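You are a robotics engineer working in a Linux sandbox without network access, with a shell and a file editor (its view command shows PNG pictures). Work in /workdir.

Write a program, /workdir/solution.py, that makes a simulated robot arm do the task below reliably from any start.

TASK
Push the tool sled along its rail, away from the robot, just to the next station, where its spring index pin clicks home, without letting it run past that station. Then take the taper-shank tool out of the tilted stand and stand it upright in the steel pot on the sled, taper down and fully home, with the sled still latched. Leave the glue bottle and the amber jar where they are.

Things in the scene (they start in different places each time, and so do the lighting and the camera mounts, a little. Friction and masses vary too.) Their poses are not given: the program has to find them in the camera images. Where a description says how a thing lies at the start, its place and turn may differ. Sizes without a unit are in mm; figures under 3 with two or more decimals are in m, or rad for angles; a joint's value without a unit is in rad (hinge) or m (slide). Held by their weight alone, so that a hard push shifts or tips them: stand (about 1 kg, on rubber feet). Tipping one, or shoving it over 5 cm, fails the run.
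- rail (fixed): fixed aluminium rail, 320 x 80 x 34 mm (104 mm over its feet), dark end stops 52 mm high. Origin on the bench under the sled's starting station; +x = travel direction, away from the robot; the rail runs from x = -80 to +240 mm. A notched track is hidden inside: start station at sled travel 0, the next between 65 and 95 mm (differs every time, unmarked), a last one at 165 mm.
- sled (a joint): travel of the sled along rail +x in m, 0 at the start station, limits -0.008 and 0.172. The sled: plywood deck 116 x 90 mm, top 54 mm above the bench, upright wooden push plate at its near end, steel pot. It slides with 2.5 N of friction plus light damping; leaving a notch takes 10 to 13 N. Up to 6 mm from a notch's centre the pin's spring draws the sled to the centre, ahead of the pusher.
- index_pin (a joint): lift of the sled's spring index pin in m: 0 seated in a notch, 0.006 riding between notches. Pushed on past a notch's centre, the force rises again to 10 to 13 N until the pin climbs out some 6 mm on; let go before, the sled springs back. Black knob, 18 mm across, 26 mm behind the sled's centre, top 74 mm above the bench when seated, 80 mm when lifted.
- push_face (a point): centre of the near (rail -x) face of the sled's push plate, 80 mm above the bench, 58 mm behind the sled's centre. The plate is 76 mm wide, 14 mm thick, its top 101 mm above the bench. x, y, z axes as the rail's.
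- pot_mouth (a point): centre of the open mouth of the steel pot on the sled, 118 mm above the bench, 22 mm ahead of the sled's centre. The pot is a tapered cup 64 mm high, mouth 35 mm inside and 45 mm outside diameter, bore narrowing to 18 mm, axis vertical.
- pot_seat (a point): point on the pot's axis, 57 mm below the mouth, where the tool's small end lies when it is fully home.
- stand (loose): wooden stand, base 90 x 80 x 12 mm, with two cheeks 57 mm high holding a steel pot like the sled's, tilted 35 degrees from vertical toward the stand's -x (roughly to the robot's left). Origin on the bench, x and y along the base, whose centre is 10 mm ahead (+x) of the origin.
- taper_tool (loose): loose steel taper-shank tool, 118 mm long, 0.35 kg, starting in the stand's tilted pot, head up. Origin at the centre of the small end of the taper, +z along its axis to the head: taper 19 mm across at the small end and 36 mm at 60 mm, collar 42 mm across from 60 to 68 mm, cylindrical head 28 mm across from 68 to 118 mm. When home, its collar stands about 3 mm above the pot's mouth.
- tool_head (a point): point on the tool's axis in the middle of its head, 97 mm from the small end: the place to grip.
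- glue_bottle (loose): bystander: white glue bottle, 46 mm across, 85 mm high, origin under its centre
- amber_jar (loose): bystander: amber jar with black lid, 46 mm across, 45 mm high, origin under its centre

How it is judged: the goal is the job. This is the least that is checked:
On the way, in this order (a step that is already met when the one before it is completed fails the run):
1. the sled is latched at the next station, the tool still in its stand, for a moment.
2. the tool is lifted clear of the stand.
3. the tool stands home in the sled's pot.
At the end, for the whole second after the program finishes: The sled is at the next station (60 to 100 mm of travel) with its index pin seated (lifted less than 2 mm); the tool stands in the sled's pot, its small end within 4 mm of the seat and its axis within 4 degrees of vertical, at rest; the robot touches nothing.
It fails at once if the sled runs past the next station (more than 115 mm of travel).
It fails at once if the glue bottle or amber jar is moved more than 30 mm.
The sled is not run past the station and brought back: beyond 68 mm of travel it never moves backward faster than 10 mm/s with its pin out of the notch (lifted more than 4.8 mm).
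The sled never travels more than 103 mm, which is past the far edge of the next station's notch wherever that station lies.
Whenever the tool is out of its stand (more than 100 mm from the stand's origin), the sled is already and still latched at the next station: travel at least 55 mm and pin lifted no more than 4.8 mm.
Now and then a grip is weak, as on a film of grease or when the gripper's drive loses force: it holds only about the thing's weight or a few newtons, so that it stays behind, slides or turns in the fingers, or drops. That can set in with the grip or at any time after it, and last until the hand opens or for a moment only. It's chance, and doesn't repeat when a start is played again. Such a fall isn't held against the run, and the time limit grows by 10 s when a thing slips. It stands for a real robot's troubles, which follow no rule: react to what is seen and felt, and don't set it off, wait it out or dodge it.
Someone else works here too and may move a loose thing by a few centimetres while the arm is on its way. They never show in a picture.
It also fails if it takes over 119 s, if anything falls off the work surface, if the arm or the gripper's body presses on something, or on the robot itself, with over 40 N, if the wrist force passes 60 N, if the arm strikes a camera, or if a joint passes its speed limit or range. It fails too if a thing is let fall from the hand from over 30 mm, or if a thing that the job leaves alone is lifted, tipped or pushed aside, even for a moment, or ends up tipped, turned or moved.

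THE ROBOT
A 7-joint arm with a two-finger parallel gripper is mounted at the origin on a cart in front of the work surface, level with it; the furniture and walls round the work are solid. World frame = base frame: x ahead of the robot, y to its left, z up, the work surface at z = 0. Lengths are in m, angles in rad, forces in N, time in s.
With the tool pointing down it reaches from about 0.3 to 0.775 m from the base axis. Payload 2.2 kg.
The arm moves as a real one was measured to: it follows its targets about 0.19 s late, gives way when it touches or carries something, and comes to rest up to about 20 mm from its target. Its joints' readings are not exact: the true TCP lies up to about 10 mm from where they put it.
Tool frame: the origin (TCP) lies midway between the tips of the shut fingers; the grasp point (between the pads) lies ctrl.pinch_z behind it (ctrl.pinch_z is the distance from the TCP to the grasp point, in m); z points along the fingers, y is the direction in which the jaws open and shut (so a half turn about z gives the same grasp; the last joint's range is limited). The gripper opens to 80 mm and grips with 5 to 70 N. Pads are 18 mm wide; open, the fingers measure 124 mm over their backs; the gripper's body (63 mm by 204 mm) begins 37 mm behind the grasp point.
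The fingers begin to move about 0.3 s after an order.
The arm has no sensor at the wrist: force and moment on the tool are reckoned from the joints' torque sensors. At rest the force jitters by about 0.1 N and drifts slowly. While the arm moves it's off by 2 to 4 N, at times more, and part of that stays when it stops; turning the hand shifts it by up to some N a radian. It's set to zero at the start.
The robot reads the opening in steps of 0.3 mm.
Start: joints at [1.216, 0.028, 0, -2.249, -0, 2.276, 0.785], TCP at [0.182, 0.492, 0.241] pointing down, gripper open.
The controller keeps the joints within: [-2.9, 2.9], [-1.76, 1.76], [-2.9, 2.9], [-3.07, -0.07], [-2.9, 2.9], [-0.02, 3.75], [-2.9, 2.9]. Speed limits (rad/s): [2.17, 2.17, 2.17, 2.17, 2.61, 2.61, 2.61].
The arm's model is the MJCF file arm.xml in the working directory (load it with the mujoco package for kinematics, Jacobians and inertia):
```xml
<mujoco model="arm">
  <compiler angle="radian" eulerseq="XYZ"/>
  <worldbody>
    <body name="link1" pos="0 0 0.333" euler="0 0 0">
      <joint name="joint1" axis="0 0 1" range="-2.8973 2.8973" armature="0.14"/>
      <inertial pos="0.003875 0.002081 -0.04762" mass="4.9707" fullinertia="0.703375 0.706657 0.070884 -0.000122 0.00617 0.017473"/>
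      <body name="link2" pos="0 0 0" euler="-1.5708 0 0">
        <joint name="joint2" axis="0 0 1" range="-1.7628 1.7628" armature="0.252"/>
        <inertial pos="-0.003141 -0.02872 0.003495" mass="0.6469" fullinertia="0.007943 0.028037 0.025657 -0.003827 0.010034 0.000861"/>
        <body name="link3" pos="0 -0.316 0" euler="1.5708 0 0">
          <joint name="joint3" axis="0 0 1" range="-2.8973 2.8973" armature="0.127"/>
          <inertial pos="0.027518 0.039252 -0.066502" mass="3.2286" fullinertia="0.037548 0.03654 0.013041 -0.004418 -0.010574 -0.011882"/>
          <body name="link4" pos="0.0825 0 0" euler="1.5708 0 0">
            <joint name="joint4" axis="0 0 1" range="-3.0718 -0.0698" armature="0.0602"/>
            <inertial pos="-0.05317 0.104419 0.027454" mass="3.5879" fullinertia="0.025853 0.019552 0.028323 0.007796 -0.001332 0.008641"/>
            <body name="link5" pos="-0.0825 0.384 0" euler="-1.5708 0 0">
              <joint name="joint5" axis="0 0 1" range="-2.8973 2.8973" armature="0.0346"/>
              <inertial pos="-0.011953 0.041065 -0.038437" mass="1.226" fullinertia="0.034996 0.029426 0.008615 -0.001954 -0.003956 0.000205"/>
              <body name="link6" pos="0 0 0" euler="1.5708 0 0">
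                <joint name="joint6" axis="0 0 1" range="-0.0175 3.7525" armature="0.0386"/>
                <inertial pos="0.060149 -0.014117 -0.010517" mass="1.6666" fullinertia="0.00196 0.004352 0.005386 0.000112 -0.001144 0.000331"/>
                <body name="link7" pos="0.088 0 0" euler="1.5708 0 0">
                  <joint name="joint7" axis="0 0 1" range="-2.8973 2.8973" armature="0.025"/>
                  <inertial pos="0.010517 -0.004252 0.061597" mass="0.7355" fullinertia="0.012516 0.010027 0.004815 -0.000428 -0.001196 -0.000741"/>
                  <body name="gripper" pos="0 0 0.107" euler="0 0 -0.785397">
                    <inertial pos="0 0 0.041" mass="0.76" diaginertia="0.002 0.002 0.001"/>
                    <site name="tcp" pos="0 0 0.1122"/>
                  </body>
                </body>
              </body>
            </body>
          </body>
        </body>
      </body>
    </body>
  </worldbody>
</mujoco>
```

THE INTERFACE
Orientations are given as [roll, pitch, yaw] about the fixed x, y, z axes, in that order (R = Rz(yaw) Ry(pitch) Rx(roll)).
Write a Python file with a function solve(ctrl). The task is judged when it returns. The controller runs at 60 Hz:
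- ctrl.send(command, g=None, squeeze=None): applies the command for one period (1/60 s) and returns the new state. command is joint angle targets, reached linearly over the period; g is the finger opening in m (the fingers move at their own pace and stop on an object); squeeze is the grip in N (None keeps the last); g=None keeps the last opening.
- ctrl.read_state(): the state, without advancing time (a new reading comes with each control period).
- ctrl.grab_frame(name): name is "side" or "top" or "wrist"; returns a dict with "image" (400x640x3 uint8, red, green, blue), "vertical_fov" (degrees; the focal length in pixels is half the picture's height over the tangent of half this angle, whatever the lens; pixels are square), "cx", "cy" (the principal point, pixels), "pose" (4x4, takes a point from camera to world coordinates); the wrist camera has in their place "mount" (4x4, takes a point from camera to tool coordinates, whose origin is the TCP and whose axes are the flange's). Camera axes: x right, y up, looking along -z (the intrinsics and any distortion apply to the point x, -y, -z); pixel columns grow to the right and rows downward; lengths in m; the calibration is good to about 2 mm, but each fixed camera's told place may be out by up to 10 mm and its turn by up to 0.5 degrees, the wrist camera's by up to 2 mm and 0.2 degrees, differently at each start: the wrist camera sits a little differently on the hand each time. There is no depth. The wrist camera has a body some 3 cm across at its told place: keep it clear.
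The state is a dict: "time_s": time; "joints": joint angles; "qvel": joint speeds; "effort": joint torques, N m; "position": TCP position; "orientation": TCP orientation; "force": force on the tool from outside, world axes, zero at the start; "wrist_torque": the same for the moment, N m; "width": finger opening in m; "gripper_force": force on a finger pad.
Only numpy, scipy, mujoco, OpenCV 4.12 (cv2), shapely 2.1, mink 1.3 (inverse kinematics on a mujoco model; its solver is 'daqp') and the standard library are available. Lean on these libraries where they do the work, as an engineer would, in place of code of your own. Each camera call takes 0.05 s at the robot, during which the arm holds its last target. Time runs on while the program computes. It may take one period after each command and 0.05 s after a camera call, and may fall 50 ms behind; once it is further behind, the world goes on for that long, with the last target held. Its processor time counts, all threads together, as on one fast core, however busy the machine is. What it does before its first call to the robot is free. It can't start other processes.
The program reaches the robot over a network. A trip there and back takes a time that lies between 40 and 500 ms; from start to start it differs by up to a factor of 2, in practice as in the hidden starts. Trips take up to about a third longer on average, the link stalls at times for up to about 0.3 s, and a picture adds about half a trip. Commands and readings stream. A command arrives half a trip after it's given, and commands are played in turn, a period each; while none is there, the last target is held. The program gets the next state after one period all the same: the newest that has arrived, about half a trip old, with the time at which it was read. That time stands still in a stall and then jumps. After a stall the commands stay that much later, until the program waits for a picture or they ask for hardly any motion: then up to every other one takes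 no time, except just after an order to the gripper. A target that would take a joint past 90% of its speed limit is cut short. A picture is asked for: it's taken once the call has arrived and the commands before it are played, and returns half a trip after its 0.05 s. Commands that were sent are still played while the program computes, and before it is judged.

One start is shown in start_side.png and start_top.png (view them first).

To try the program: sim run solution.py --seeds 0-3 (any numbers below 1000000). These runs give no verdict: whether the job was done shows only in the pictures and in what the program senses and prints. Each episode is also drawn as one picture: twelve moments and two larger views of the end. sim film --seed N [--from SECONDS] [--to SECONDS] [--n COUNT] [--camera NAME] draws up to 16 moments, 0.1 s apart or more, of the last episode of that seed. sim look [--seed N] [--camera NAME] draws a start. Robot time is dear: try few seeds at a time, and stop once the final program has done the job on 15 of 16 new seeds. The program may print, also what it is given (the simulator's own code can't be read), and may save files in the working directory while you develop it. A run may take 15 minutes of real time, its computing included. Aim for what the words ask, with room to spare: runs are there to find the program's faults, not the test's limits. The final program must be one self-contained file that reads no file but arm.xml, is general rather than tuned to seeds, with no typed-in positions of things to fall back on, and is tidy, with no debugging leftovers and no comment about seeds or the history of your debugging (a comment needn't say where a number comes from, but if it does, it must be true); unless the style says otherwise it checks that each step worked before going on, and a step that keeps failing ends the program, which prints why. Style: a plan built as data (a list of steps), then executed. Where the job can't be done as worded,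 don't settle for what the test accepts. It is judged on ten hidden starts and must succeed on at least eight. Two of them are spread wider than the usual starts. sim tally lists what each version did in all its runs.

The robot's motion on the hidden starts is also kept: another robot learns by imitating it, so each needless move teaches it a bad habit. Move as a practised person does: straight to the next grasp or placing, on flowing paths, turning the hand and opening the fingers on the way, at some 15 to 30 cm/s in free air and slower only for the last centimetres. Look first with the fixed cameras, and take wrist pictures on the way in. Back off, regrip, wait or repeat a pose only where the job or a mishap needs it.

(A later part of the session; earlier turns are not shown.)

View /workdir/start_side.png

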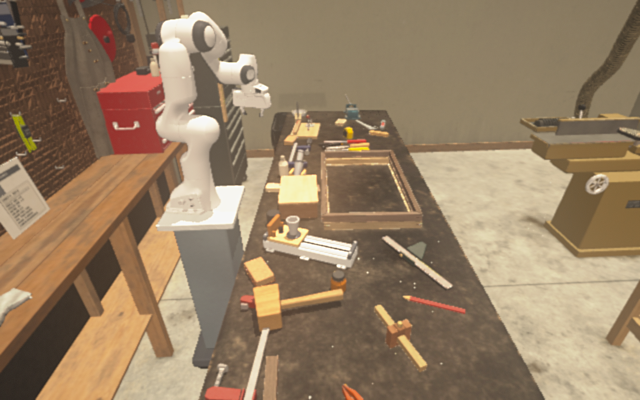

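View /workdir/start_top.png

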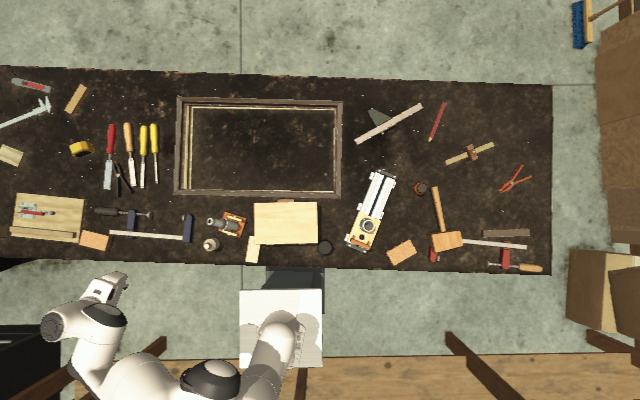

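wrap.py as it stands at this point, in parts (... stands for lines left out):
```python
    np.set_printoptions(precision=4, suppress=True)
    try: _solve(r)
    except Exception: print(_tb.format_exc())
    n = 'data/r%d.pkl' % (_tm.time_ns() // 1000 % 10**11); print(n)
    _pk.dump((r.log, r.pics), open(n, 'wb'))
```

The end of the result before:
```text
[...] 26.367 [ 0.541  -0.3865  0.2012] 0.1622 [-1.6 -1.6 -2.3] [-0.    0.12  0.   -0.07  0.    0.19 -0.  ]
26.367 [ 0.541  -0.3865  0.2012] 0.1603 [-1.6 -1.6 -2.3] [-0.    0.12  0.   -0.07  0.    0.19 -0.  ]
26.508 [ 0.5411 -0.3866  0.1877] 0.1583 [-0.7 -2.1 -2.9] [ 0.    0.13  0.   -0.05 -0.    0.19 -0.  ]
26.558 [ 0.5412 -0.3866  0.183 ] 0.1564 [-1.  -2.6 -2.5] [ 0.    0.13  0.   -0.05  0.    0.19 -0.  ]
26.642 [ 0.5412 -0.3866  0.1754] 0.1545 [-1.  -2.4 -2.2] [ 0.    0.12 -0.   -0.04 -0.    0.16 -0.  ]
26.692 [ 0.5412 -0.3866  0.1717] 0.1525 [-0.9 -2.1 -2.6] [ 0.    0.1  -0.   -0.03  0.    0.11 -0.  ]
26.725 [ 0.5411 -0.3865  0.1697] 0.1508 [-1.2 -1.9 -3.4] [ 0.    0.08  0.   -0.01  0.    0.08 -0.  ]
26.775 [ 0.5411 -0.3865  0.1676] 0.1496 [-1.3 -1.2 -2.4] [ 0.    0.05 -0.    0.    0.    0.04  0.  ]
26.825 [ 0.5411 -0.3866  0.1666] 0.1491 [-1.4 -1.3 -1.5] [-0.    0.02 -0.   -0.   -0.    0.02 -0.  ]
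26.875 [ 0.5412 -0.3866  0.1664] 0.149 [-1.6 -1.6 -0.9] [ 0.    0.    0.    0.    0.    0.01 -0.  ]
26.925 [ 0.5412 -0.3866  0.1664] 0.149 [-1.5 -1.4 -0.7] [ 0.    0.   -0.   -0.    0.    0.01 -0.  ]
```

View /workdir/pics/part_0_2.png

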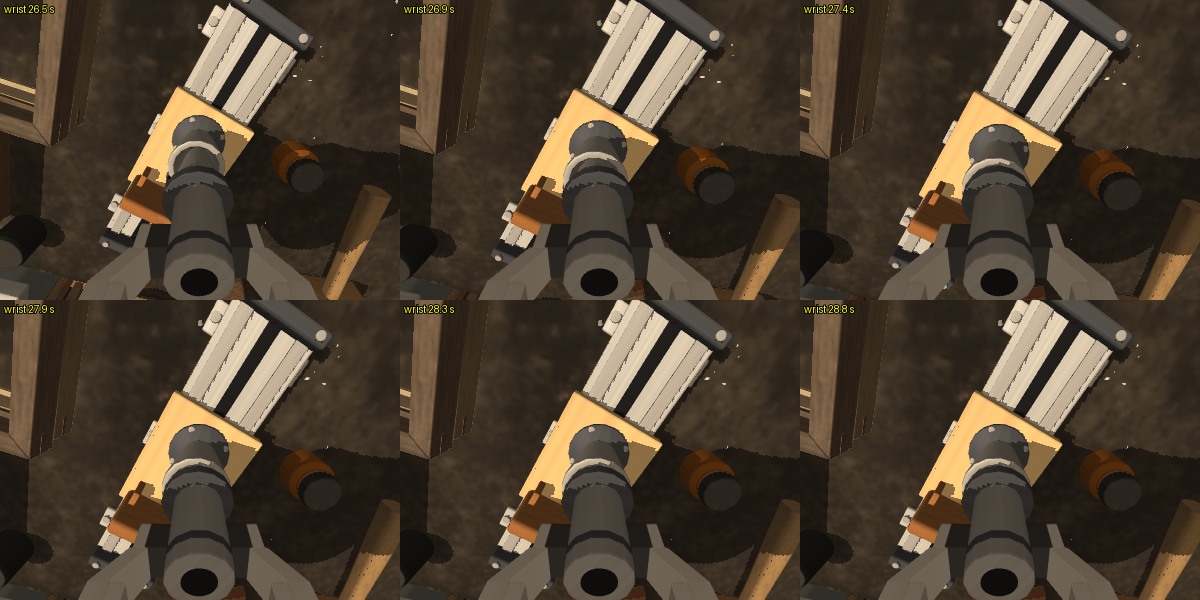

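```bash
cd /workdir; mkdir -p old; mv head.py body.py coarse.py old/; cat > solution.py <<'E'
"""Push the sled to its next station, then move the taper tool from its stand into the sled's pot.

The top camera finds things roughly; wrist pictures, matched to edge models, fix them relative to
the hand. The station is found by feel. PLAN and REMEDIES, at the end of the file, list the steps.
"""
from collections import Counter, deque

import cv2
import mink
import mujoco
import numpy as np
from scipy.spatial.transform import Rotation

DT = 1 / 60
UP = np.array([0.0, 0.0, 1.0])


# ---------------------------------------------------------------- geometry

def pose(position=(0, 0, 0), yaw=0.0, pitch=0.0, roll=0.0):
    T = np.eye(4)
    T[:3, :3] = Rotation.from_euler("xyz", [roll, pitch, yaw]).as_matrix()
    T[:3, 3] = position
    return T


def apply(T, points):
    return points @ T[:3, :3].T + T[:3, 3]


def unit(v):
    return v / (np.linalg.norm(v, axis=-1, keepdims=True) + 1e-12)


def heading(v):
    return np.arctan2(v[1], v[0])


def turned(T, degrees):
    return [T @ pose(yaw=a) for a in np.radians(degrees)]


def grid(span, pitch=0.003, axes=np.eye(3)[:2]):
    """A square grid of shifts along two axes, level by default."""
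    steps = np.arange(-span, span + 1e-6, pitch)
    return np.stack(np.meshgrid(steps, steps), axis=-1) @ axes


class Solid:
    """A convex solid between two counter-clockwise rings of corners, with points along its edges."""

    def __init__(self, low, high):
        self.low, self.high = low, high
        sides = unit(np.cross(np.roll(low, -1, 0) - low, high - low))
        cap = unit(np.cross(low[1] - low[0], low[2] - low[1]))
        self.normals = np.vstack([sides, -cap, cap])
        self.offsets = np.sum(self.normals * np.vstack([low, low[0], high[0]]), axis=1)
        rows = []
        for i in range(len(low)):
            j = (i + 1) % len(low)
            for a, b, m, k in ((low[i], low[j], sides[i], -cap), (high[i], high[j], sides[i], cap),
                               (low[j], high[j], sides[i], sides[j])):
                count = round(np.linalg.norm(b - a) / 0.004 + 0.25)
                rows += [(a + (b - a) * (s + 0.5) / count, unit(b - a), m, k) for s in range(count)]
        self.edges = np.array(rows).reshape(-1, 4, 3)  # point, direction and the two faces' normals

    def moved(self, T):
        return Solid(apply(T, self.low), apply(T, self.high))


def box(x0, x1, y0, y1, z0, z1):
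    """A box, given in mm."""
    ring = np.array([[x0, y0, 0], [x1, y0, 0], [x1, y1, 0], [x0, y1, 0]])
    return Solid((ring + z0 * UP) / 1000, (ring + z1 * UP) / 1000)


def cone(z0, d0, z1, d1, x=0.0):
    """An upright cut cone, given in mm; a little slim, as the faceted things look."""
    a = np.arange(24) * np.pi / 12
    ring = 0.49 * np.c_[np.cos(a), np.sin(a), 0 * a]
    return Solid((ring * d0 + [x, 0, z0]) / 1000, (ring * d1 + [x, 0, z1]) / 1000)


class Model:
    """A thing made of convex solids."""

    def __init__(self, solids):
        self.solids = solids
        self.edges = np.concatenate([s.edges for s in solids])

    def hides(self, points, eye):
        """Which points the model hides from the eye, all in the model's frame."""
        hidden = np.zeros(len(points), bool)
        for s in self.solids:
            start = points @ s.normals.T - s.offsets + 3e-4
            rate = (eye - points) @ s.normals.T + 1e-12
            t = -start / rate
            hidden |= np.where(rate < 0, t, 0).max(axis=1) < np.where(rate > 0, t, 1).min(axis=1)
        return hidden

    def outline(self, T, view):
        """Points and directions, in the model's frame, of the creases and silhouettes in sight."""
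        eye = apply(np.linalg.inv(T), view.eye)
        p, along, m, k = self.edges.transpose(1, 0, 2)
        front_m, front_k = (np.sum(n * (eye - p), axis=1) > 0 for n in (m, k))
        crease = np.sum(m * k, axis=1) < 0.7
        keep = (front_m != front_k) | (crease & front_m)
        p, along = p[keep], along[keep]
        keep = ~self.hides(p, eye) & view.sees(apply(T, p))
        return p[keep], along[keep]


# ---------------------------------------------------------------- the things' shapes and looks

def patch(material, xs, ys, z):
    """Spots, in mm in a thing's own frame, at which a material shows from above."""
    return [(material, x, y, z) for x in xs for y in ys]


STAND_SEAT = pose((0.024, 0, 0.047), pitch=-np.radians(35))
SLED_SEAT = pose((0.022, 0, 0.061))
POT = cone(-8, 26, 57, 45)
TOOL = Model([cone(0, 19, 60, 36), cone(60, 42, 68, 42), cone(68, 28, 118, 28),
              cone(105, 28.2, 110, 28.2), cone(118, 14.2, 118.2, 14.2)])
EMPTY_STAND = Model([box(-35, 55, -40, 40, 6, 15), box(-9, 44, 24, 33, 19, 63),
                     box(-9, 44, -33, -24, 19, 63), POT.moved(STAND_SEAT)])
STAND = Model(EMPTY_STAND.solids + [s.moved(STAND_SEAT) for s in TOOL.solids])
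SLED = Model([box(-58, 58, -45, 45, 42, 54), box(-58, -44, -38, 38, 54, 101), POT.moved(SLED_SEAT),
              cone(118, 35, 118.2, 35, x=22), cone(54, 53, 57, 53, x=22), cone(64, 18, 72, 18, x=-26)])
FINGER = Model([box(-10, 10, 2, 14, -18, 1), box(-12, 12, 3, 26, -46, -18)])
HAND_BODY = np.vstack([box(-34, 34, -104, 104, -70, -45).edges[:, 0],
                       box(62, 97, -17, 17, -110, -75).edges[:, 0]])  # points on the gripper and the camera

RAIL_PATCHES = (patch("white", (70, 120, 170, 220), (-33, -15, 15, 33), 34)
                + patch("pale", (-35, -5, 25, 50), (-38, 38), 54)
                + patch("orange", (-51,), (-28, -10, 10, 28), 101)
                + patch("dark", (80, 150, 215), (0,), 34) + patch("dark", (-26,), (0,), 54)
                + patch("dark", (-20, 30, 130, 170), (-62, 62), 0))
STAND_PATCHES = (patch("steel", (12, 2), (-7, 0, 7), 72) + patch("steel", (-8, -20), (-9, 0, 9), 105)
                 + patch("steel", (-30, -38), (-6, 0, 6), 130) + patch("pale", (-8, 15, 38), (-28, 28), 62)
                 + patch("orange", (50,), (-34, -17, 0, 17, 34), 12)
                 + patch("orange", (-28, -20), (-34, 34), 12) + patch("orange", (38,), (-10, 10), 12)
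                 + patch("dark", (-25, 10, 45), (-56, 56), 0) + patch("dark", (-45,), (-26, 26), 130))
LYING_PATCHES = (patch("new", (-50, -38, -26, -14, 14, 26, 38, 50), (-7, 0, 7), 20)
                 + patch("old", (-45, -20, 20, 45), (-30, 30), 20) + patch("old", (-72, 72), (-6, 6), 20))

PUSH_FACE = -0.058
NEAREST_STATION, FARTHEST_STATION = 0.065, 0.095
POT_DEPTH = 0.057
TOOL_WEIGHT = 3.4
TOOL_MIDDLE = 0.06 * UP
GRIP_POINT = 0.095 * UP
HEAD_WIDTH = 0.028


# ---------------------------------------------------------------- seeing

FAINT_EDGE = 0.02
UPRIGHT_SLACK = np.array([0.02, 0.02, 0.008, 0.02, 0.02, 0.2])
SNUG_SLACK = np.array([0.004, 0.004, 0.006, 0.06, 0.06, 0])
FREE_SLACK = np.array([0.02, 0.02, 0.02, 0.2, 0.2, 0])


def sample(image, uv):
    return cv2.remap(image, uv.astype(np.float32), None, cv2.INTER_LINEAR)


def ramp(x, zero, one):
    return np.clip((x - zero) / (one - zero), 0, 1)


class View:
    """A picture, its camera's place and the models known to block its sight."""

    def __init__(self, frame, camera):
        self.image = frame["image"].astype(np.float32)
        self.camera, self.eye = camera, camera[:3, 3]
        self.focal = self.image.shape[0] / 2 / np.tan(np.radians(frame["vertical_fov"]) / 2)
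        self.centre = np.array([frame["cx"], frame["cy"]])
        self.blockers = []
        r, g, b = cv2.split(np.log(cv2.GaussianBlur(self.image, (0, 0), 0.8) + 25))
        tones = cv2.merge([(r + g + b) / 3, 1.5 * (r - b), 1.5 * (r + b - 2 * g)])
        self.slopes = [cv2.Sobel(tones, -1, 1 - k, k, scale=1 / 8) for k in (0, 1)]

    def project(self, points):
        c = (points - self.eye) @ self.camera[:3, :3]
        return self.centre + self.focal * c[..., :2] * [1, -1] / np.maximum(-c[..., 2:], 1e-3)

    def sees(self, points):
        uv = self.project(points)
        seen = np.all((uv > 3) & (uv < np.array(self.image.shape[1::-1]) - 4), axis=-1)
        for model, T in self.blockers:
            back = np.linalg.inv(T)
            seen &= ~model.hides(apply(back, points), apply(back, self.eye))
        return seen

    def normals(self, points, along):
        t = unit(self.project(points + 1e-3 * along) - self.project(points))
        return np.stack([-t[..., 1], t[..., 0]], axis=-1)

    def contrast(self, uv, normal):
        """Strength, 0 to 1, of the edges at pixels uv (n, k, 2) that run across the normals (n, 2)."""
        gx, gy = (sample(s, uv) for s in self.slopes)
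        nx, ny = normal[:, 0, None, None], normal[:, 1, None, None]
        s = np.linalg.norm(gx * nx + gy * ny, axis=-1) - np.linalg.norm(gy * nx - gx * ny, axis=-1)
        return np.maximum(s, 0) / (np.abs(s) + FAINT_EDGE)

    def edge_fields(self):
        """Edge strength, spread over a few pixels, for eight directions of the edge's normal."""
        gx, gy = self.slopes
        fields = []
        for a in np.arange(8, dtype=np.float32) * np.float32(np.pi / 8):
            c, s = np.cos(a), np.sin(a)
            across, askew = (np.sqrt(cv2.transform(g * g, np.ones((1, 3))))
                             for g in (gx * c + gy * s, gy * c - gx * s))
            e = np.maximum(across - askew, 0)
            fields.append(cv2.blur(cv2.dilate(e / (e + FAINT_EDGE), np.ones((5, 5), np.uint8)), (5, 5)))
        return fields

    def materials(self):
        """How much each pixel looks like each material, 0 to 1."""
        hue, sat, value = cv2.split(cv2.cvtColor(self.image, cv2.COLOR_RGB2HSV))
        grey = ramp(sat, 0.3, 0.2)
        return {"dark": ramp(value, 110, 80),
                "white": grey * ramp(value, 150, 200),
                "steel": grey * ramp(value, 65, 95) * ramp(value, 270, 220),
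                "pale": ramp(sat, 0.1, 0.22) * ramp(value, 140, 200) * ramp(hue, 26, 33) * ramp(hue, 80, 65),
                "orange": ramp(sat, 0.42, 0.56) * ramp(value, 70, 110) * ramp(hue, 8, 16) * ramp(hue, 44, 36)}

    def blank(self, layer, balls):
        """Clear from a layer of this picture the hull of the balls, given as (centre, radius)."""
        rims = np.vstack([self.project(c + r * unit(grid(1, 0.4).reshape(-1, 3))) for c, r in balls])
        cv2.fillConvexPoly(layer, cv2.convexHull(rims.astype(np.int32)), 0)


def spot(view, looks, patches, degrees):
    """The place and turn within the arm's reach at which the patches match best, and the match, 0 to 1."""
    cell, margin = 0.004, 64
    xs, ys = np.arange(0.2, 0.85, cell), np.arange(-0.7, 0.7, cell)
    wide = [np.arange(-margin, len(a) + margin) * cell + a[0] for a in (xs, ys)]
    level = np.stack(np.meshgrid(*wide, [0.0], indexing="ij"), axis=-1)[:, :, 0]
    pixels = {z: view.project(level + z / 1000 * UP) for z in {p[3] for p in patches}}
    layers = {(m, z): sample(looks[m], pixels[z]) for m, z in {(p[0], p[3]) for p in patches}}
    counts = Counter(p[0] for p in patches)
    found = []
    for yaw in np.radians(degrees):
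        sums = {m: np.zeros((len(xs), len(ys)), np.float32) for m in counts}
        c, s = np.cos(yaw) / cell / 1000, np.sin(yaw) / cell / 1000
        for m, x, y, z in patches:
            i, j = margin + round(c * x - s * y), margin + round(s * x + c * y)
            sums[m] += layers[m, z][i:i + len(xs), j:j + len(ys)]
        score = sum(np.sqrt(sums[m] * counts[m]) for m in counts) / len(patches)
        _, top, _, (j, i) = cv2.minMaxLoc(cv2.GaussianBlur(score, (3, 3), 0))
        found.append((pose((xs[i], ys[j], 0), yaw), top ** 2))
    return max(found, key=lambda f: f[1])


def refine(model, T, view, slack):
    """Pull the model's outline onto the picture's edges.

    slack is how far the pose may be off along and about the model's own axes.
    Returns the pose and the share of the outline that lies on an edge."""
    shift = np.zeros(6)
    stiffness = np.maximum(slack, 1e-6) ** -2
    for reach in (8, 6, 4, 3, 2, 2):
        p, along = model.outline(T, view)
        if len(p) < 20:
            return T, 0.0
        world = apply(T, p)
        uv, normal = view.project(world), view.normals(world, along @ T[:3, :3].T)
        steps = np.arange(-reach - 0.5, reach + 0.6, 0.5)
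        s = view.contrast(uv[:, None] + steps[:, None] * normal[:, None], normal)
        left, mid, right = s[:, :-2], s[:, 1:-1], s[:, 2:]
        peaks = mid * (mid >= left) * (mid > right) * np.exp(-0.5 * (steps[1:-1] / reach) ** 2)
        at = np.arange(len(p)), peaks.argmax(axis=1)
        strength = mid[at] * (peaks[at] > 0)
        gap = steps[1:-1][at[1]] + 0.25 * (right - left)[at] / np.maximum((2 * mid - left - right)[at], 1e-6)
        gap[strength == 0] = 0
        moves = [np.broadcast_to(a, p.shape) for a in np.eye(3)] + [np.cross(a, p) for a in np.eye(3)]
        J = np.stack([np.sum((view.project(world + 1e-4 * m @ T[:3, :3].T) - uv) * normal, axis=1) / 1e-4
                      for m in moves], axis=1)
        blur = np.maximum(1.0, 4e-4 * view.focal / np.linalg.norm(world - view.eye, axis=1))
        step = np.zeros(6)
        for _ in range(4):
            w = 0.2 * strength ** 2 / (1 + ((gap - J @ step) / (0.35 * reach * blur)) ** 2) ** 2
            step = np.linalg.solve(J.T * w @ J + np.diag(stiffness), J.T * w @ gap - shift * stiffness)
        shift += step
        T = T @ pose(step[:3], yaw=step[5], pitch=step[4], roll=step[3])
    return T, float(np.mean((np.abs(gap - J @ step) < 1.3 * blur) & (strength > 0.35)))


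def search(model, guesses, shifts, view, slack, tries=5):
    """Slide each guess over a grid of shifts, refine the best places, and return the best fit and its score."""
    side, shifts = len(shifts), shifts.reshape(-1, 3)
    fields = view.edge_fields()
    found = []
    for T in guesses:
        p, along = model.outline(T, view)
        if len(p) < 20:
            continue
        every = len(p) // 120 + 1
        world = apply(T, p[::every])
        normal = view.normals(world, along[::every] @ T[:3, :3].T)
        bins = np.round(heading(normal.T) * 8 / np.pi).astype(int) % 8
        score = sum(sample(fields[b], view.project(world[bins == b] + shifts[:, None])).sum(axis=1)
                    for b in np.unique(bins)).reshape(side, -1) / len(world)
        tops = np.flatnonzero(score == cv2.dilate(score, np.ones((5, 5), np.uint8)))
        found += [(pose(shifts[i]) @ T, score.flat[i]) for i in tops[np.argsort(-score.flat[tops])[:2]]]
    found.sort(key=lambda f: -f[1])
    fits = [refine(model, T, view, slack) for T, _ in found[:tries]]
    return max(fits, key=lambda f: f[1], default=(guesses[0], 0.0))


# ---------------------------------------------------------------- moving

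def hand(position, yaw, tilt=0.0):
    """A hand placing (x, y, z, yaw, tilt), with its yaw on the turn that the last joint can reach.

    The jaws open level; tilt leans the hand over toward its camera."""
    middle = heading(position) + np.pi / 4
    return np.r_[position, middle + (yaw - middle + np.pi) % (2 * np.pi) - np.pi, tilt]


def hand_pose(h):
    return pose(h[:3], h[3], h[4], np.pi)


def shifted(h, offset):
    return h + np.r_[offset, 0, 0]


def withdrawn(h, distance):
    """The placing drawn back along the fingers."""
    return shifted(h, -distance * hand_pose(h)[:3, 2])


def between(start, end, share, height):
    """A placing part of the way from start to end, at a height, and clear of the arm's own base."""
    h = start + share * (end - start)
    h[:2] *= max(1.0, 0.38 / np.linalg.norm(h[:2]))
    h[2] = height
    return h


class Arm:
    """Streams smooth hand paths, aiming the targets ahead of the arm's sag, friction and lag."""

    # The arm as a damped spring with dry friction, fitted to its recorded motion.
    JOINT_STIFFNESS = np.diag([28.0, 8, 20, 26, 50, 30, 10.5])
    JOINT_DAMPING = np.diag([4.0, 2.8, 3.4, 6.3, 5.5, 2.9, 1.0])
    HAND_STIFFNESS = np.diag([480.0, 480, 480, 24, 24, 24])
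    HAND_DAMPING = np.diag([58.0, 58, 58, 3.7, 3.7, 3.7])
    FRICTION = np.array([0.3, 0.72, 0.38, 0.66, 0.9, 0.92, 0.52])
    SAG = 4.2
    TURN_RATE = 1.1

    def __init__(self, ctrl):
        self.model = mujoco.MjModel.from_xml_path("arm.xml")
        self.config = mink.Configuration(self.model)
        self.reach = mink.FrameTask("tcp", "site", position_cost=1.0, orientation_cost=0.3)
        self.posture = mink.PostureTask(self.model, cost=[0, 0, 0.01, 0, 0, 0, 0])
        self.posture.set_target(np.zeros(7))
        self.limits = [mink.ConfigurationLimit(self.model, min_distance_from_limits=0.12)]
        self.ctrl = ctrl
        self.state = ctrl.read_state()
        self.recent = deque([self.state], maxlen=60)
        self.q = np.array(self.state["joints"])
        _, tilt, yaw = self.state["orientation"]
        self.h = hand(self.state["position"], yaw, tilt)
        self.speed, self.rub, self.ahead = np.zeros((3, 7))
        self.load, self.opening, self.squeeze = 0.0, None, None

    @property
    def tcp(self):
        return pose(self.state["position"], *self.state["orientation"][::-1])

    def solve(self, h, q, rounds=1):
        self.config.update(q)
        self.reach.set_target(mink.SE3.from_matrix(hand_pose(h)))
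        for _ in range(rounds):
            step = mink.solve_ik(self.config, [self.reach, self.posture], 1.0, "daqp", 1e-4, limits=self.limits)
            self.config.integrate_inplace(step, 1.0)
        return self.config.q.copy()

    def can_follow(self, placings):
        """Whether the arm gets from here through the placings, within its reach and with its wrist up."""
        start, q = self.h, self.q
        for end in placings:
            count = int(np.abs((end - start) / [0.04, 0.04, 0.04, 0.16, 0.16]).max()) + 2
            for h in np.linspace(start, end, count)[1:]:
                before, q = q, self.solve(h, q, rounds=2)
                if (np.abs(self.reach.compute_error(self.config)).max() > 0.004 or q[3] > -0.72
                        or np.abs(q - before).max() > 0.3 or self.config.data.body("link6").xpos[2] < 0.13):
                    return False
            start = end
        return True

    def step(self, h):
        """Send one period's target."""
        q = self.solve(h, self.q)
        speed = (q - self.q) / DT
        surge = (speed - self.speed) / DT
        self.h, self.q, self.speed = h, q, speed
        self.rub = np.clip(self.rub + speed * DT / 0.002, -1, 1)
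        data, J, inertial = self.config.data, np.zeros((6, 7)), np.zeros(7)
        centre = withdrawn(h, 0.05)[:3]
        mujoco.mj_jac(self.model, data, J[:3], J[3:], centre, self.model.body("gripper").id)
        mujoco.mj_makeM(self.model, data)
        mujoco.mj_mulM(self.model, data, inertial, surge)
        weight = np.r_[(self.SAG + self.load) * UP, np.cross(h[:3] - centre, 1.5 * self.load * UP)]
        viscous = (self.JOINT_DAMPING + J.T @ self.HAND_DAMPING @ J) @ speed
        torque = 0.8 * (inertial + viscous) + self.FRICTION * self.rub + J.T @ weight
        ahead = np.linalg.solve(self.JOINT_STIFFNESS + J.T @ self.HAND_STIFFNESS @ J, torque)
        self.ahead += 0.4 * (ahead - self.ahead)
        self.state = self.ctrl.send(q + self.ahead, self.opening, self.squeeze)
        if self.state["time_s"] > self.recent[-1]["time_s"]:
            self.recent.append(self.state)

    def path(self, legs, blend):
        """Hand placings, one a period, along straight legs (end, speed) with rounded corners and ends."""
        points = [self.h[None]]
        for end, speed in legs:
            start = points[-1][-1]
            seconds = max(np.linalg.norm((end - start)[:3]) / speed,
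                          np.linalg.norm((end - start)[3:]) / self.TURN_RATE)
            points.append(np.linspace(start, end, int(seconds / DT) + 2)[1:])
        window = np.hanning(round(blend / DT))
        padded = np.pad(np.vstack(points), ((len(window) - 1,) * 2, (0, 0)), mode="edge")
        return np.column_stack([np.convolve(c, window / window.sum(), "valid") for c in padded.T])

    def move(self, legs, blend=0.6, watch=None):
        """Follow the legs. watch is called every period and, by returning True, brakes the move short."""
        for h in self.path(legs, blend):
            stride = h - self.h
            self.step(h)
            if watch and watch():
                for share in np.linspace(1, 0, 20):
                    self.step(self.h + share * stride)
                return False
        return True

    def hold(self, seconds, until=None):
        """Keep the target for so long, or until the condition is met, which returns True."""
        for _ in range(round(seconds / DT)):
            self.step(self.h)
            if until and until():
                return True
        return False

    def steady(self, key, seconds, tolerance):
        """Whether a reading has kept still over the last so many seconds."""
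        readings = [s[key] for s in self.recent if s["time_s"] >= self.state["time_s"] - seconds]
        return len(readings) > 0.5 * seconds / DT and np.ptp(readings, axis=0).max() < tolerance

    def look_from_top(self):
        frame = self.ctrl.grab_frame("top")
        self.state = self.ctrl.read_state()
        return View(frame, frame["pose"])

    def look_from_wrist(self):
        self.hold(0.3)
        frame = self.ctrl.grab_frame("wrist")
        self.state = self.ctrl.read_state()
        view = View(frame, self.tcp @ frame["mount"])
        view.blockers = [(FINGER, T @ pose((0, self.state["width"] / 2, 0))) for T in turned(self.tcp, (0, 180))]
        return view

    def links(self):
        """Balls (centre, radius) along the arm; the hull of each two in turn covers a link."""
        self.config.update(self.state["joints"])
        names = ("link2", "link3", "link4", "link5", "link7", "gripper")
        return ([(self.config.data.body(n).xpos.copy(), 0.095) for n in names]
                + [(apply(self.tcp, -0.06 * UP), 0.12)])


# ---------------------------------------------------------------- the steps

FAST, BRISK, SLOW = 0.28, 0.15, 0.06
WIDE, NARROW = 0.064, 0.046
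GRIP = 60.0
MAX_SKEW = np.radians(63)
HOVER = POT_DEPTH + 0.035


class Setback(Exception):
    """A step did not work; kind names the entry of REMEDIES that deals with it."""

    def __init__(self, reason, kind=None):
        super().__init__(reason)
        self.kind = kind


class Job:
    """What is known of the scene, and the steps that act on it."""

    def __init__(self, ctrl):
        self.arm = Arm(ctrl)
        self.pinch = ctrl.pinch_z
        self.sled = self.stand = self.tool = None  # poses in the world
        self.held = None                           # the tool's pose in the hand
        self.in_stand = True
        self.first_view = self.clutter = self.top_error = None
        self.lost_at = None
        self.exit = []

    def go(self, legs, **options):
        """Move along the legs, after those by which the last step asked to be left."""
        legs, self.exit = self.exit + legs, []
        return self.arm.move(legs, **options)

    def start(self):
        """Where the next move's own legs begin."""
        return self.exit[-1][0] if self.exit else self.arm.h

    # -- the sled

    def survey(self):
        view = self.first_view = self.arm.look_from_top()
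        looks = view.materials()
        self.sled, rail_score = spot(view, looks, RAIL_PATCHES, range(-90, 91, 4))
        self.stand, stand_score = spot(view, looks, STAND_PATCHES, range(-180, 1, 6))
        print(f"top view: rail {rail_score:.2f}, stand {stand_score:.2f}")
        if min(rail_score, stand_score) < 0.5:
            raise Setback("the top camera does not show the rail and the stand", "unseen")

    def pusher(self, travel, height=0.074):
        """The placing at which the shut fingers have pushed the sled so far from where it is."""
        return hand(apply(self.sled, np.array([PUSH_FACE - 0.009 + travel, 0, height])), heading(self.sled[:, 0]))

    def sight_sled(self):
        arm = self.arm
        arm.opening, arm.squeeze = 0.0, 30.0
        end = self.pusher(-0.018, 0.155)
        self.go([(between(arm.h, end, 0.5, arm.h[2]), FAST), (end, FAST)], blend=0.7)
        sled, score = search(SLED, turned(self.sled, (-4, 0, 4)), grid(0.045), arm.look_from_wrist(), UPRIGHT_SLACK)
        print(f"sled fit {score:.2f}")
        if score < 0.4:
            raise Setback("the wrist camera does not show the sled", "unseen")
        self.sled = pose(sled[:3, 3], heading(sled[:, 0]))

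    def push(self):
        """Push briskly to just short of the nearest possible station, then feel for the notch."""
        arm, ahead, touch = self.arm, self.sled[:3, 0], self.pusher(0.0)
        trace = []

        def feel():
            # The joints and the two pads both sense the push; their mean is the steadier reading.
            drag = (-arm.state["force"] @ ahead + 2 * arm.state["gripper_force"]) / 2
            trace.append(((arm.state["position"] - touch[:3]) @ ahead, drag))

        target = NEAREST_STATION - 0.002
        self.go([(self.pusher(-0.018), BRISK), (touch, SLOW), (self.pusher(target), 0.045)], blend=0.3, watch=feel)
        # The arm is a spring: a target kept only this far ahead of it cannot force the pin out of a notch.
        lead = 0.0145
        for _ in range(round(20 / DT)):
            travel, drag = np.array(trace).T
            now = travel[-1]
            if now > FARTHEST_STATION + 0.005:
                break
            if arm.steady("position", 0.25, 0.0004):
                if now > NEAREST_STATION - 0.006:
                    sliding = np.median(drag[travel < now - 0.007][-60:])
                    if drag[-6:].mean() > sliding + 1.5:
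                        print(f"latched at {1000 * now:.0f} mm")
                        self.exit = [(self.pusher(now - 0.012, 0.082), BRISK), (self.pusher(now - 0.015, 0.17), FAST)]
                        self.sled = self.sled @ pose((now, 0, 0))
                        return
                lead = min(lead + 0.002 * DT, 0.019)
            if target - now < lead:
                target += 0.02 * DT
            arm.step(self.pusher(target))
            feel()
        self.go([(self.pusher(trace[-1][0] - 0.015), SLOW)])
        raise Setback("the sled's pin was not felt to drop into a notch")

    # -- taking the tool

    def grasp(self, yaw, tilt):
        return withdrawn(hand(apply(self.tool, GRIP_POINT), yaw, tilt), -self.pinch)

    def skew(self, h):
        """The angle between the hand and the tool that it grips."""
        return np.arccos(np.clip(-hand_pose(h)[:3, 2] @ self.tool[:3, 2], -1, 1))

    def choose_grasp(self):
        """A reachable grasp of the head, as nearly along the tool as the things around it allow."""
        axis = self.tool[:3, 2]
        yaw, lean = heading(axis), np.arccos(axis[2])
        if self.in_stand:
            options = [self.grasp(yaw, lean - skew) for skew in np.radians([0, 7, 14, 21, 28, 35, 45])]
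            leaving = 0.065 * axis
        else:
            tilts = [min(lean, t) for t in np.radians([45, 38, 30, 15, 0])]
            options = [h for t in tilts for h in (self.grasp(yaw + np.pi, -t), self.grasp(yaw, t))]
            options.sort(key=lambda h: max(self.clash(h), 0.002 * (self.skew(h) > MAX_SKEW)))
            leaving = 0.1 * UP
        for h in options:
            if self.arm.can_follow([withdrawn(h, 0.085), h, shifted(h, leaving)]):
                return h
        raise Setback("the tool is out of reach")

    def sight_tool(self):
        arm = self.arm
        if self.in_stand:
            self.tool = self.stand @ STAND_SEAT
        start, end = self.start(), withdrawn(self.choose_grasp(), 0.085)
        legs = [(end, FAST)]
        if np.linalg.norm((end - start)[:2]) > 0.1:
            legs.insert(0, (between(start, end, 0.75, max(end[2] + 0.015, 0.2)), FAST))

        def open_when_clear():
            if arm.h[2] > 0.13:
                arm.opening = WIDE if self.in_stand else NARROW

        self.go(legs, watch=open_when_clear)
        view = arm.look_from_wrist()
        if self.in_stand:
            stand, score = search(STAND, turned(self.stand, range(-24, 25, 6)), grid(0.075), view, UPRIGHT_SLACK)
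            view.blockers.append((EMPTY_STAND, stand))
            tool, tool_score = refine(TOOL, stand @ STAND_SEAT, view, SNUG_SLACK / 2)
            print(f"stand fit {score:.2f}, tool fit {tool_score:.2f}, "
                  f"{1000 * np.linalg.norm((stand - self.stand)[:2, 3]):.0f} mm from where expected")
            if min(score, tool_score) < 0.55:
                raise Setback("the wrist camera does not show the tool in its stand", "lost")
            self.stand = stand
        else:
            tool, score = search(TOOL, [self.tool], grid(0.036), view, FREE_SLACK)
            print(f"tool fit {score:.2f}")
            if score < 0.55:
                raise Setback("the tool is no longer where it was seen", "lost")
        self.tool = tool

    def holding(self):
        return abs(self.arm.state["width"] - HEAD_WIDTH) < 0.004

    def grip(self):
        arm = self.arm
        grasp = self.choose_grasp()

        def close_on_arrival():
            if np.linalg.norm((arm.h - grasp)[:3]) < 0.005:
                arm.opening, arm.squeeze = 0.0, GRIP

        self.go([(withdrawn(grasp, 0.05), BRISK), (withdrawn(grasp, 0.02), 0.1), (grasp, SLOW)],
                blend=0.35, watch=close_on_arrival)
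        firm = arm.hold(2.2, until=lambda: arm.state["gripper_force"] > 0.5 * GRIP)
        self.held = np.linalg.inv(arm.tcp) @ self.tool
        if not self.holding() or np.linalg.norm(arm.state["position"] - grasp[:3]) > 0.012:
            raise Setback("the fingers missed the tool's head", "missed")
        if not firm:
            raise Setback("the grip is weak", "missed")
        if self.in_stand:
            self.exit = [(shifted(grasp, 0.012 * self.tool[:3, 2]), SLOW), (shifted(grasp, 0.065 * self.tool[:3, 2]), BRISK)]
        else:
            self.exit = [(shifted(grasp, 0.012 * UP), SLOW), (shifted(grasp, (0.21 - grasp[2]) * UP), BRISK)]
        if self.skew(grasp) > MAX_SKEW:
            raise Setback("the tool lies too cramped for a grasp that can stand it up", "cramped")

    def bear(self, legs, **options):
        """Move with the tool, stopping if it leaves the fingers."""
        arm = self.arm
        arm.load = TOOL_WEIGHT

        def gone():
            if self.holding():
                self.lost_at = apply(arm.tcp @ self.held, TOOL_MIDDLE)
            return not self.holding()

        if self.go(legs, watch=gone, **options):
            return
        self.tool_gone()

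    def tool_gone(self):
        if self.in_stand and np.linalg.norm(self.lost_at - apply(self.stand @ STAND_SEAT, TOOL_MIDDLE)) < 0.075:
            raise Setback("the tool stayed behind in its stand", "missed")
        if np.linalg.norm((self.lost_at - (self.sled @ SLED_SEAT)[:3, 3])[:2]) < 0.02:
            raise Setback("the tool slipped out over the pot", "fell at pot")
        raise Setback("the tool slipped out of the fingers", "lost")

    # -- placing the tool

    def placing(self, yaw, height):
        """The placing that holds the tool upright, its small end so high above the pot's seat."""
        axis = self.held[:3, 2]
        h = np.r_[apply(self.sled @ SLED_SEAT, height * UP), yaw, -np.arctan2(axis[0], -axis[2])]
        return shifted(h, -hand_pose(h)[:3, :3] @ self.held[:3, 3])

    def hovering(self, yaw):
        """Above the pot; a tilted hand stands a little aside, so that its camera sees the pot."""
        h = self.placing(yaw, HOVER)
        return shifted(h, 0.075 * h[4] * np.array([np.cos(yaw), np.sin(yaw), 0]))

    def carry(self):
        start = self.start()
        natural = start[3] + heading(self.sled[:, 3]) - heading(start)
        for turn in np.radians(sorted(range(-180, 181, 30), key=abs)):
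            end = self.hovering(natural + turn)
            via = between(start, end, 0.25, max(start[2], end[2]) + 0.005)
            if self.arm.can_follow([start, via, end, self.placing(end[3], 0.0)]):
                self.bear([(via, FAST), (end, FAST)])
                return
        raise Setback("the arm cannot hold the tool upright over the pot")

    def tool_in_hand(self, view):
        """Fit the held tool, which may have slid or turned between the pads."""
        pads = self.arm.tcp @ pose(-self.pinch * UP)
        expected = np.linalg.inv(pads) @ self.arm.tcp @ self.held
        expected[1, 3] = 0
        sideways = [pads @ pose((0, y, 0)) for y in (-0.0016, 0, 0.0016)]
        plane = pads[:3, [0, 2]].T
        firm = search(TOOL, [T @ expected for T in sideways], grid(0.003, 0.001, plane), view, SNUG_SLACK)
        if firm[1] > 0.85:
            return firm
        turns = [pose(pitch=a) @ expected for a in np.radians(range(-60, 61, 5))]
        slipped = search(TOOL, [T @ t for T in sideways for t in turns], grid(0.03, 0.002, plane), view,
                         SNUG_SLACK, tries=10)
        return slipped if slipped[1] > firm[1] + 0.06 else firm

    def sight_pot(self):
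        arm = self.arm
        view = arm.look_from_wrist()
        if not self.holding():
            self.lost_at = apply(arm.tcp @ self.held, TOOL_MIDDLE)
            self.tool_gone()
        tool, tool_score = self.tool_in_hand(view)
        view.blockers.append((TOOL, tool))
        sled, score = search(SLED, [self.sled], grid(0.024), view, UPRIGHT_SLACK)
        print(f"held tool fit {tool_score:.2f}, sled fit {score:.2f}")
        if tool_score > 0.5:
            self.held = np.linalg.inv(arm.tcp) @ tool
        if score > 0.4:
            self.sled = sled
        if tool_score < 0.5 or score < 0.4:
            raise Setback("the wrist camera does not show both the tool and the pot", "off pot")

    def insert(self):
        arm = self.arm
        yaw = arm.h[3]

        def gap():
            return (arm.tcp @ self.held - self.sled @ SLED_SEAT)[2, 3]

        if not arm.can_follow([self.placing(yaw, HOVER), self.placing(yaw, 0.0)]):
            raise Setback("the tool has turned too far in the fingers for this side of the pot", "off pot")
        self.bear([(self.placing(yaw, POT_DEPTH + 0.018), 0.12), (self.placing(yaw, 0.02), 0.09),
                   (self.placing(yaw, -0.003), 0.04)], blend=0.3)
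        arm.load = 0.0
        arm.hold(1.6, until=lambda: gap() < 0.008 and arm.steady("position", 0.1, 0.0004))
        print(f"tool set down {1000 * gap():.0f} mm above the seat")
        if gap() > 0.014 and self.holding():
            self.exit = [(shifted(arm.h, HOVER * UP), BRISK)]
            raise Setback("the tool did not go home", "off pot")

    def release(self):
        """Ease off, open the fingers and draw them clear."""
        arm = self.arm
        arm.opening = WIDE
        self.go([(np.r_[arm.state["position"], arm.h[3:]], SLOW)], blend=0.2)
        if not arm.hold(2.5, until=lambda: arm.state["width"] > HEAD_WIDTH + 0.005):
            raise Setback("the fingers did not open")
        self.go([(withdrawn(arm.h, 0.08), BRISK)], blend=0.45)

    def inspect(self):
        view = self.arm.look_from_wrist()
        fingers = view.blockers
        view.blockers = fingers + [(TOOL, self.sled @ SLED_SEAT)]
        sled, score = search(SLED, [self.sled], grid(0.012), view, UPRIGHT_SLACK)
        if score > 0.4:
            self.sled = sled
        view.blockers = fingers + [(SLED, self.sled)]
        seat = self.sled @ SLED_SEAT
        tool, score = search(TOOL, [seat, seat @ pose(0.008 * UP)], grid(0.006), view, SNUG_SLACK)
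        if score < 0.55:
            raise Setback("the tool is not in the pot", "lost")
        gap = np.linalg.norm((tool - seat)[:3, 3])
        lean = np.degrees(np.arccos(min(tool[:3, 2] @ seat[:3, 2], 1.0)))
        print(f"tool fit {score:.2f}: {1000 * gap:.1f} mm from the seat, leaning {lean:.1f} degrees")
        if gap > 0.005 or lean > 3.5:
            self.tool = tool
            raise Setback("the tool is not fully home", "proud")

    # -- after a mishap

    def let_go(self):
        """Open the fingers and have the next move leave whatever is between them."""
        arm = self.arm
        arm.load, self.exit = 0.0, []
        if arm.state["width"] < NARROW - 0.004:
            arm.opening = WIDE if self.in_stand else NARROW
            arm.hold(2.0, until=lambda: arm.state["width"] > HEAD_WIDTH + 0.005)
        if arm.h[2] < 0.16:
            self.exit = [(withdrawn(arm.h, 0.06), BRISK)]

    def rise(self):
        self.go([(shifted(self.start(), max(0.0, 0.22 - self.start()[2]) * UP), BRISK)])

    def stand_aside(self):
        """Park the hand where the arm hides little from the top camera, away from the place of interest."""
        start = self.start()
        interest = self.sled[:3, 3] if self.lost_at is None else self.lost_at
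        bearing = np.radians(-65 if heading(interest) > -0.35 else 50)
        end = hand([0.42 * np.cos(bearing), 0.42 * np.sin(bearing), 0.26], bearing + 0.6)
        self.go([(shifted(start, max(0.0, 0.21 - start[2]) * UP), BRISK),
                 (between(start, end, 0.5, 0.26), FAST), (end, FAST)])
        self.arm.hold(0.3)

    def find_tool(self):
        """Look from the top for the tool: in its stand, or as steel that was not there at first."""
        view = self.arm.look_from_top()
        looks = view.materials()
        stand, stand_score = spot(view, looks, STAND_PATCHES, range(-180, 1, 6))
        new = looks["steel"] * ramp(np.abs(view.image - self.first_view.image).max(axis=2), 15, 35)
        links = self.arm.links()
        for link in zip(links, links[1:]):
            view.blank(new, link)
        view.blank(new, [(apply(self.sled @ SLED_SEAT, z * UP), 0.03) for z in (0, POT_DEPTH)])
        lying, score = spot(view, {"new": new, "old": 1 - new}, LYING_PATCHES, range(0, 180, 6))
        print(f"top view: tool in stand {stand_score:.2f}, lying {score:.2f}")
        if max(stand_score - 0.1, score) < 0.55:
            self.lost_at = self.arm.h[:3]
            raise Setback("the top camera does not show the tool", "lost")
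        self.in_stand = stand_score - 0.1 > score
        if self.in_stand:
            self.stand = stand
            return
        bright = [v.image.max(axis=2) for v in (view, self.first_view)]
        bench = np.median(sample(bright[1], view.project(grid(0.3, 0.02) + [0.55, 0, 0])))
        clutter = (np.minimum(*bright) > 1.45 * bench).astype(np.float32)
        self.clutter = cv2.dilate(cv2.medianBlur(clutter, 3), np.ones((3, 3), np.uint8))
        self.study_tool(lying[:3, 3] + 0.02 * UP, heading(lying[:, 0]), view.eye)

    def study_tool(self, centre, yaw, eye):
        """Find from above which way round the fallen tool lies, and how high on the top camera's line of sight."""
        arm = self.arm
        facing = heading(centre) + 0.6
        end = hand(centre + [0.02 * np.cos(facing), 0.02 * np.sin(facing), 0.19], facing)
        arm.opening = NARROW
        self.go([(between(arm.h, end, 0.5, 0.24), FAST), (end, FAST)])
        sight = (eye - centre) / (eye - centre)[2]
        guesses = [pose(centre + rise * sight, yaw + turn, lean) @ pose(-TOOL_MIDDLE)
                   for rise in (0.0, 0.03, 0.06, 0.085) for turn in np.radians([-6, 0, 6, 174, 180, 186])
                   for lean in np.radians([60, 80, 95, 115])]
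        self.tool, score = search(TOOL, guesses, grid(0.033), arm.look_from_wrist(), FREE_SLACK, tries=16)
        print(f"fallen tool fit {score:.2f}")
        self.lost_at = centre
        if score < 0.5:
            raise Setback("the wrist camera does not show the fallen tool", "lost")
        middle = apply(self.tool, TOOL_MIDDLE)
        self.top_error = centre + (middle[2] - centre[2]) * sight - middle

    def cluttered(self, points):
        """Whether the top camera shows anything but bare bench at the points (n, k, 3)."""
        return sample(self.clutter, self.first_view.project(points * [1, 1, 0] + 0.04 * UP + self.top_error)) > 0.5

    def clash(self, h):
        """How deep the hand's body would dip into the bench or into clutter, all of which is taken as tall."""
        points = apply(hand_pose(h), HAND_BODY)
        return max(0.0, np.max(np.where(self.cluttered(points[None])[0], 0.085, 0.015) - points[:, 2]))

    def lay_down(self):
        """Lay the held tool on an open stretch of bench, where a better grasp has room."""
        arm = self.arm
        places = grid(0.5, 0.01) + [0.55, 0, 0]
        room = 0.01 * cv2.distanceTransform(np.uint8(~self.cluttered(places)), cv2.DIST_L2, 5)
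        merit = np.minimum(room, 0.14) - 0.05 * np.linalg.norm(places - self.sled[:3, 3], axis=-1)
        merit[np.abs(np.linalg.norm(places, axis=-1) - 0.56) > 0.12] = -1
        place = places.reshape(-1, 3)[merit.argmax()]
        axis = self.held[:3, 2]
        yaw = heading(place) + np.radians(100 if axis[0] < 0 else -80)
        tool = pose(place + 0.023 * UP, yaw + np.pi * (axis[0] < 0), np.pi / 2) @ pose(-GRIP_POINT)
        down = hand(place, yaw, np.sign(axis[0]) * np.arcsin(axis[2]))
        down = np.r_[tool[:3, 3] - hand_pose(down)[:3, :3] @ self.held[:3, 3], down[3:]]
        self.bear([(shifted(down, 0.14 * UP), FAST), (shifted(down, 0.025 * UP), BRISK), (shifted(down, -0.004 * UP), 0.04)])
        arm.hold(0.8)
        self.tool = arm.tcp @ self.held


# ---------------------------------------------------------------- the plan

PLACE = [Job.carry, Job.sight_pot, Job.insert, Job.release, Job.inspect]
FETCH = [Job.sight_tool, Job.grip] + PLACE
PLAN = [Job.survey, Job.sight_sled, Job.push] + FETCH

# After a setback, these steps take the place of the rest of the plan.
REMEDIES = {
    "unseen": [Job.stand_aside] + PLAN,
    "missed": [Job.let_go] + FETCH,
    "lost": [Job.let_go, Job.stand_aside, Job.find_tool] + FETCH,
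    "cramped": [Job.lay_down, Job.let_go] + FETCH,
    "off pot": PLACE,
    "fell at pot": [Job.let_go, Job.rise, Job.inspect],
    "proud": [Job.press_home, Job.inspect],
}
MAX_SETBACKS = 3
LAST_RETRY_TIME = 100.0


def solve(ctrl):
    job = Job(ctrl)
    steps, setbacks = deque(PLAN), Counter()
    while steps:
        step = steps.popleft()
        try:
            step(job)
        except Setback as setback:
            print(f"{step.__name__}: {setback}")
            setbacks[setback.kind] += 1
            if (setback.kind is None or setbacks[setback.kind] > MAX_SETBACKS
                    or job.arm.state["time_s"] > LAST_RETRY_TIME):
                print(f"giving up, because {setback}")
                return
            steps = deque(REMEDIES[setback.kind])
    print("done: the sled is latched and the tool is home")
E
python - <<'E'
s=open('solution.py').read()
s=s.replace('''    def stand_aside(self):''','''    def press_home(self):
        """Press on the tool's head with the shut fingers."""
        arm = self.arm
        arm.opening = 0.0
        top = hand(apply(self.tool, 0.118 * UP), arm.h[3])
        self.go([(shifted(top, 0.04 * UP), BRISK)])
        arm.hold(2.0, until=lambda: arm.state["width"] < 0.005)
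        self.go([(shifted(top, -0.025 * UP), 0.04)], blend=0.3)
        arm.hold(0.3)
        self.go([(shifted(top, 0.05 * UP), BRISK)])

    def stand_aside(self):''').replace("            self.tool = tool\n            raise Setback(\"the tool is not fully","            self.tool = tool\n            raise Setback(\"the tool is not fully")
open('solution.py','w').write(s)
E
cat > wrap.py <<'E'


# ---- development recorder
import pickle as _pk, os as _os, time as _tm, traceback as _tb
_solve = solve
class _Rec:
    def __init__(s, c): s.c = c; s.log = []; s.pics = []; s.pinch_z = c.pinch_z; s.job = None; s.tag = ''; s.n = 0; s.count = Counter()
    def read_state(s): return s.c.read_state()
    def send(s, q, g=None, squeeze=None):
        s.n += 1; g, squeeze = _hook(s, g, squeeze)
        st = s.c.send(q, g, squeeze); s.log.append(dict(st, cmd=np.array(q), g=g, h=s.job.arm.h.copy(), qd=s.job.arm.q.copy(), tag=s.tag)); return st
    def grab_frame(s, n):
        f = s.c.grab_frame(n); j = s.job
        s.pics.append(dict(f, name=n, state=s.c.read_state(), tag=s.tag, h=j.arm.h.copy(), know={k: (None if v is None else v.copy()) for k, v in vars(j).items() if k in ('sled', 'stand', 'tool', 'held')})); return f
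def _hook(s, g, f): return g, f
def solve(ctrl):
    r = _Rec(ctrl); init = Job.__init__
    def _init(j, c): init(j, c); r.job = j
    Job.__init__ = _init
    def wrapstep(st):
        def act(j):
            r.tag = st.__name__; r.n = 0; r.count[r.tag] += 1
            try: return st(j)
            finally:
                a = j.arm
                if r.tag in ('grip', 'sight_pot'): print(f"  [{a.state['time_s']:.1f}] {r.tag} err", ((a.state['position'] - a.h[:3]) * 1e3).round(1), 'held', (j.held[:3, 3] * 1e3).round(1) if j.held is not None else '', j.held[:3, 2].round(2) if j.held is not None else '')
                if r.tag == 'find_tool': print('  tool', apply(j.tool, TOOL_MIDDLE), j.tool[:3, 2])
        act.__name__ = st.__name__
        return act
    global PLAN, REMEDIES
    PLAN = [wrapstep(st) for st in PLAN]; REMEDIES = {k: [wrapstep(st) for st in L] for k, L in REMEDIES.items()}
    np.set_printoptions(precision=3, suppress=True)
    try: _solve(r)
    except Exception: print(_tb.format_exc())
    n = 'data/r%d.pkl' % (_tm.time_ns() // 1000 % 10**11); print(n)
    _pk.dump((r.log, r.pics), open(n, 'wb'))
E
echo 'cat solution.py wrap.py $1 > t.py' > build.sh; sed -i 's/sight pot/sight_pot/; s/LOOSE_SLACK/SNUG_SLACK/' ih.py iv.py
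echo 'PLAN = PLAN + [lambda j: setattr(j,"tool",j.sled@SLED_SEAT), Job.press_home, Job.inspect]' > x_tap.py
sh build.sh x_tap.py; sim run t.py --seeds 6-9 | tee out.txt; python pv.py $(grep -o 'r[0-9]\{8,\}' out.txt)
```

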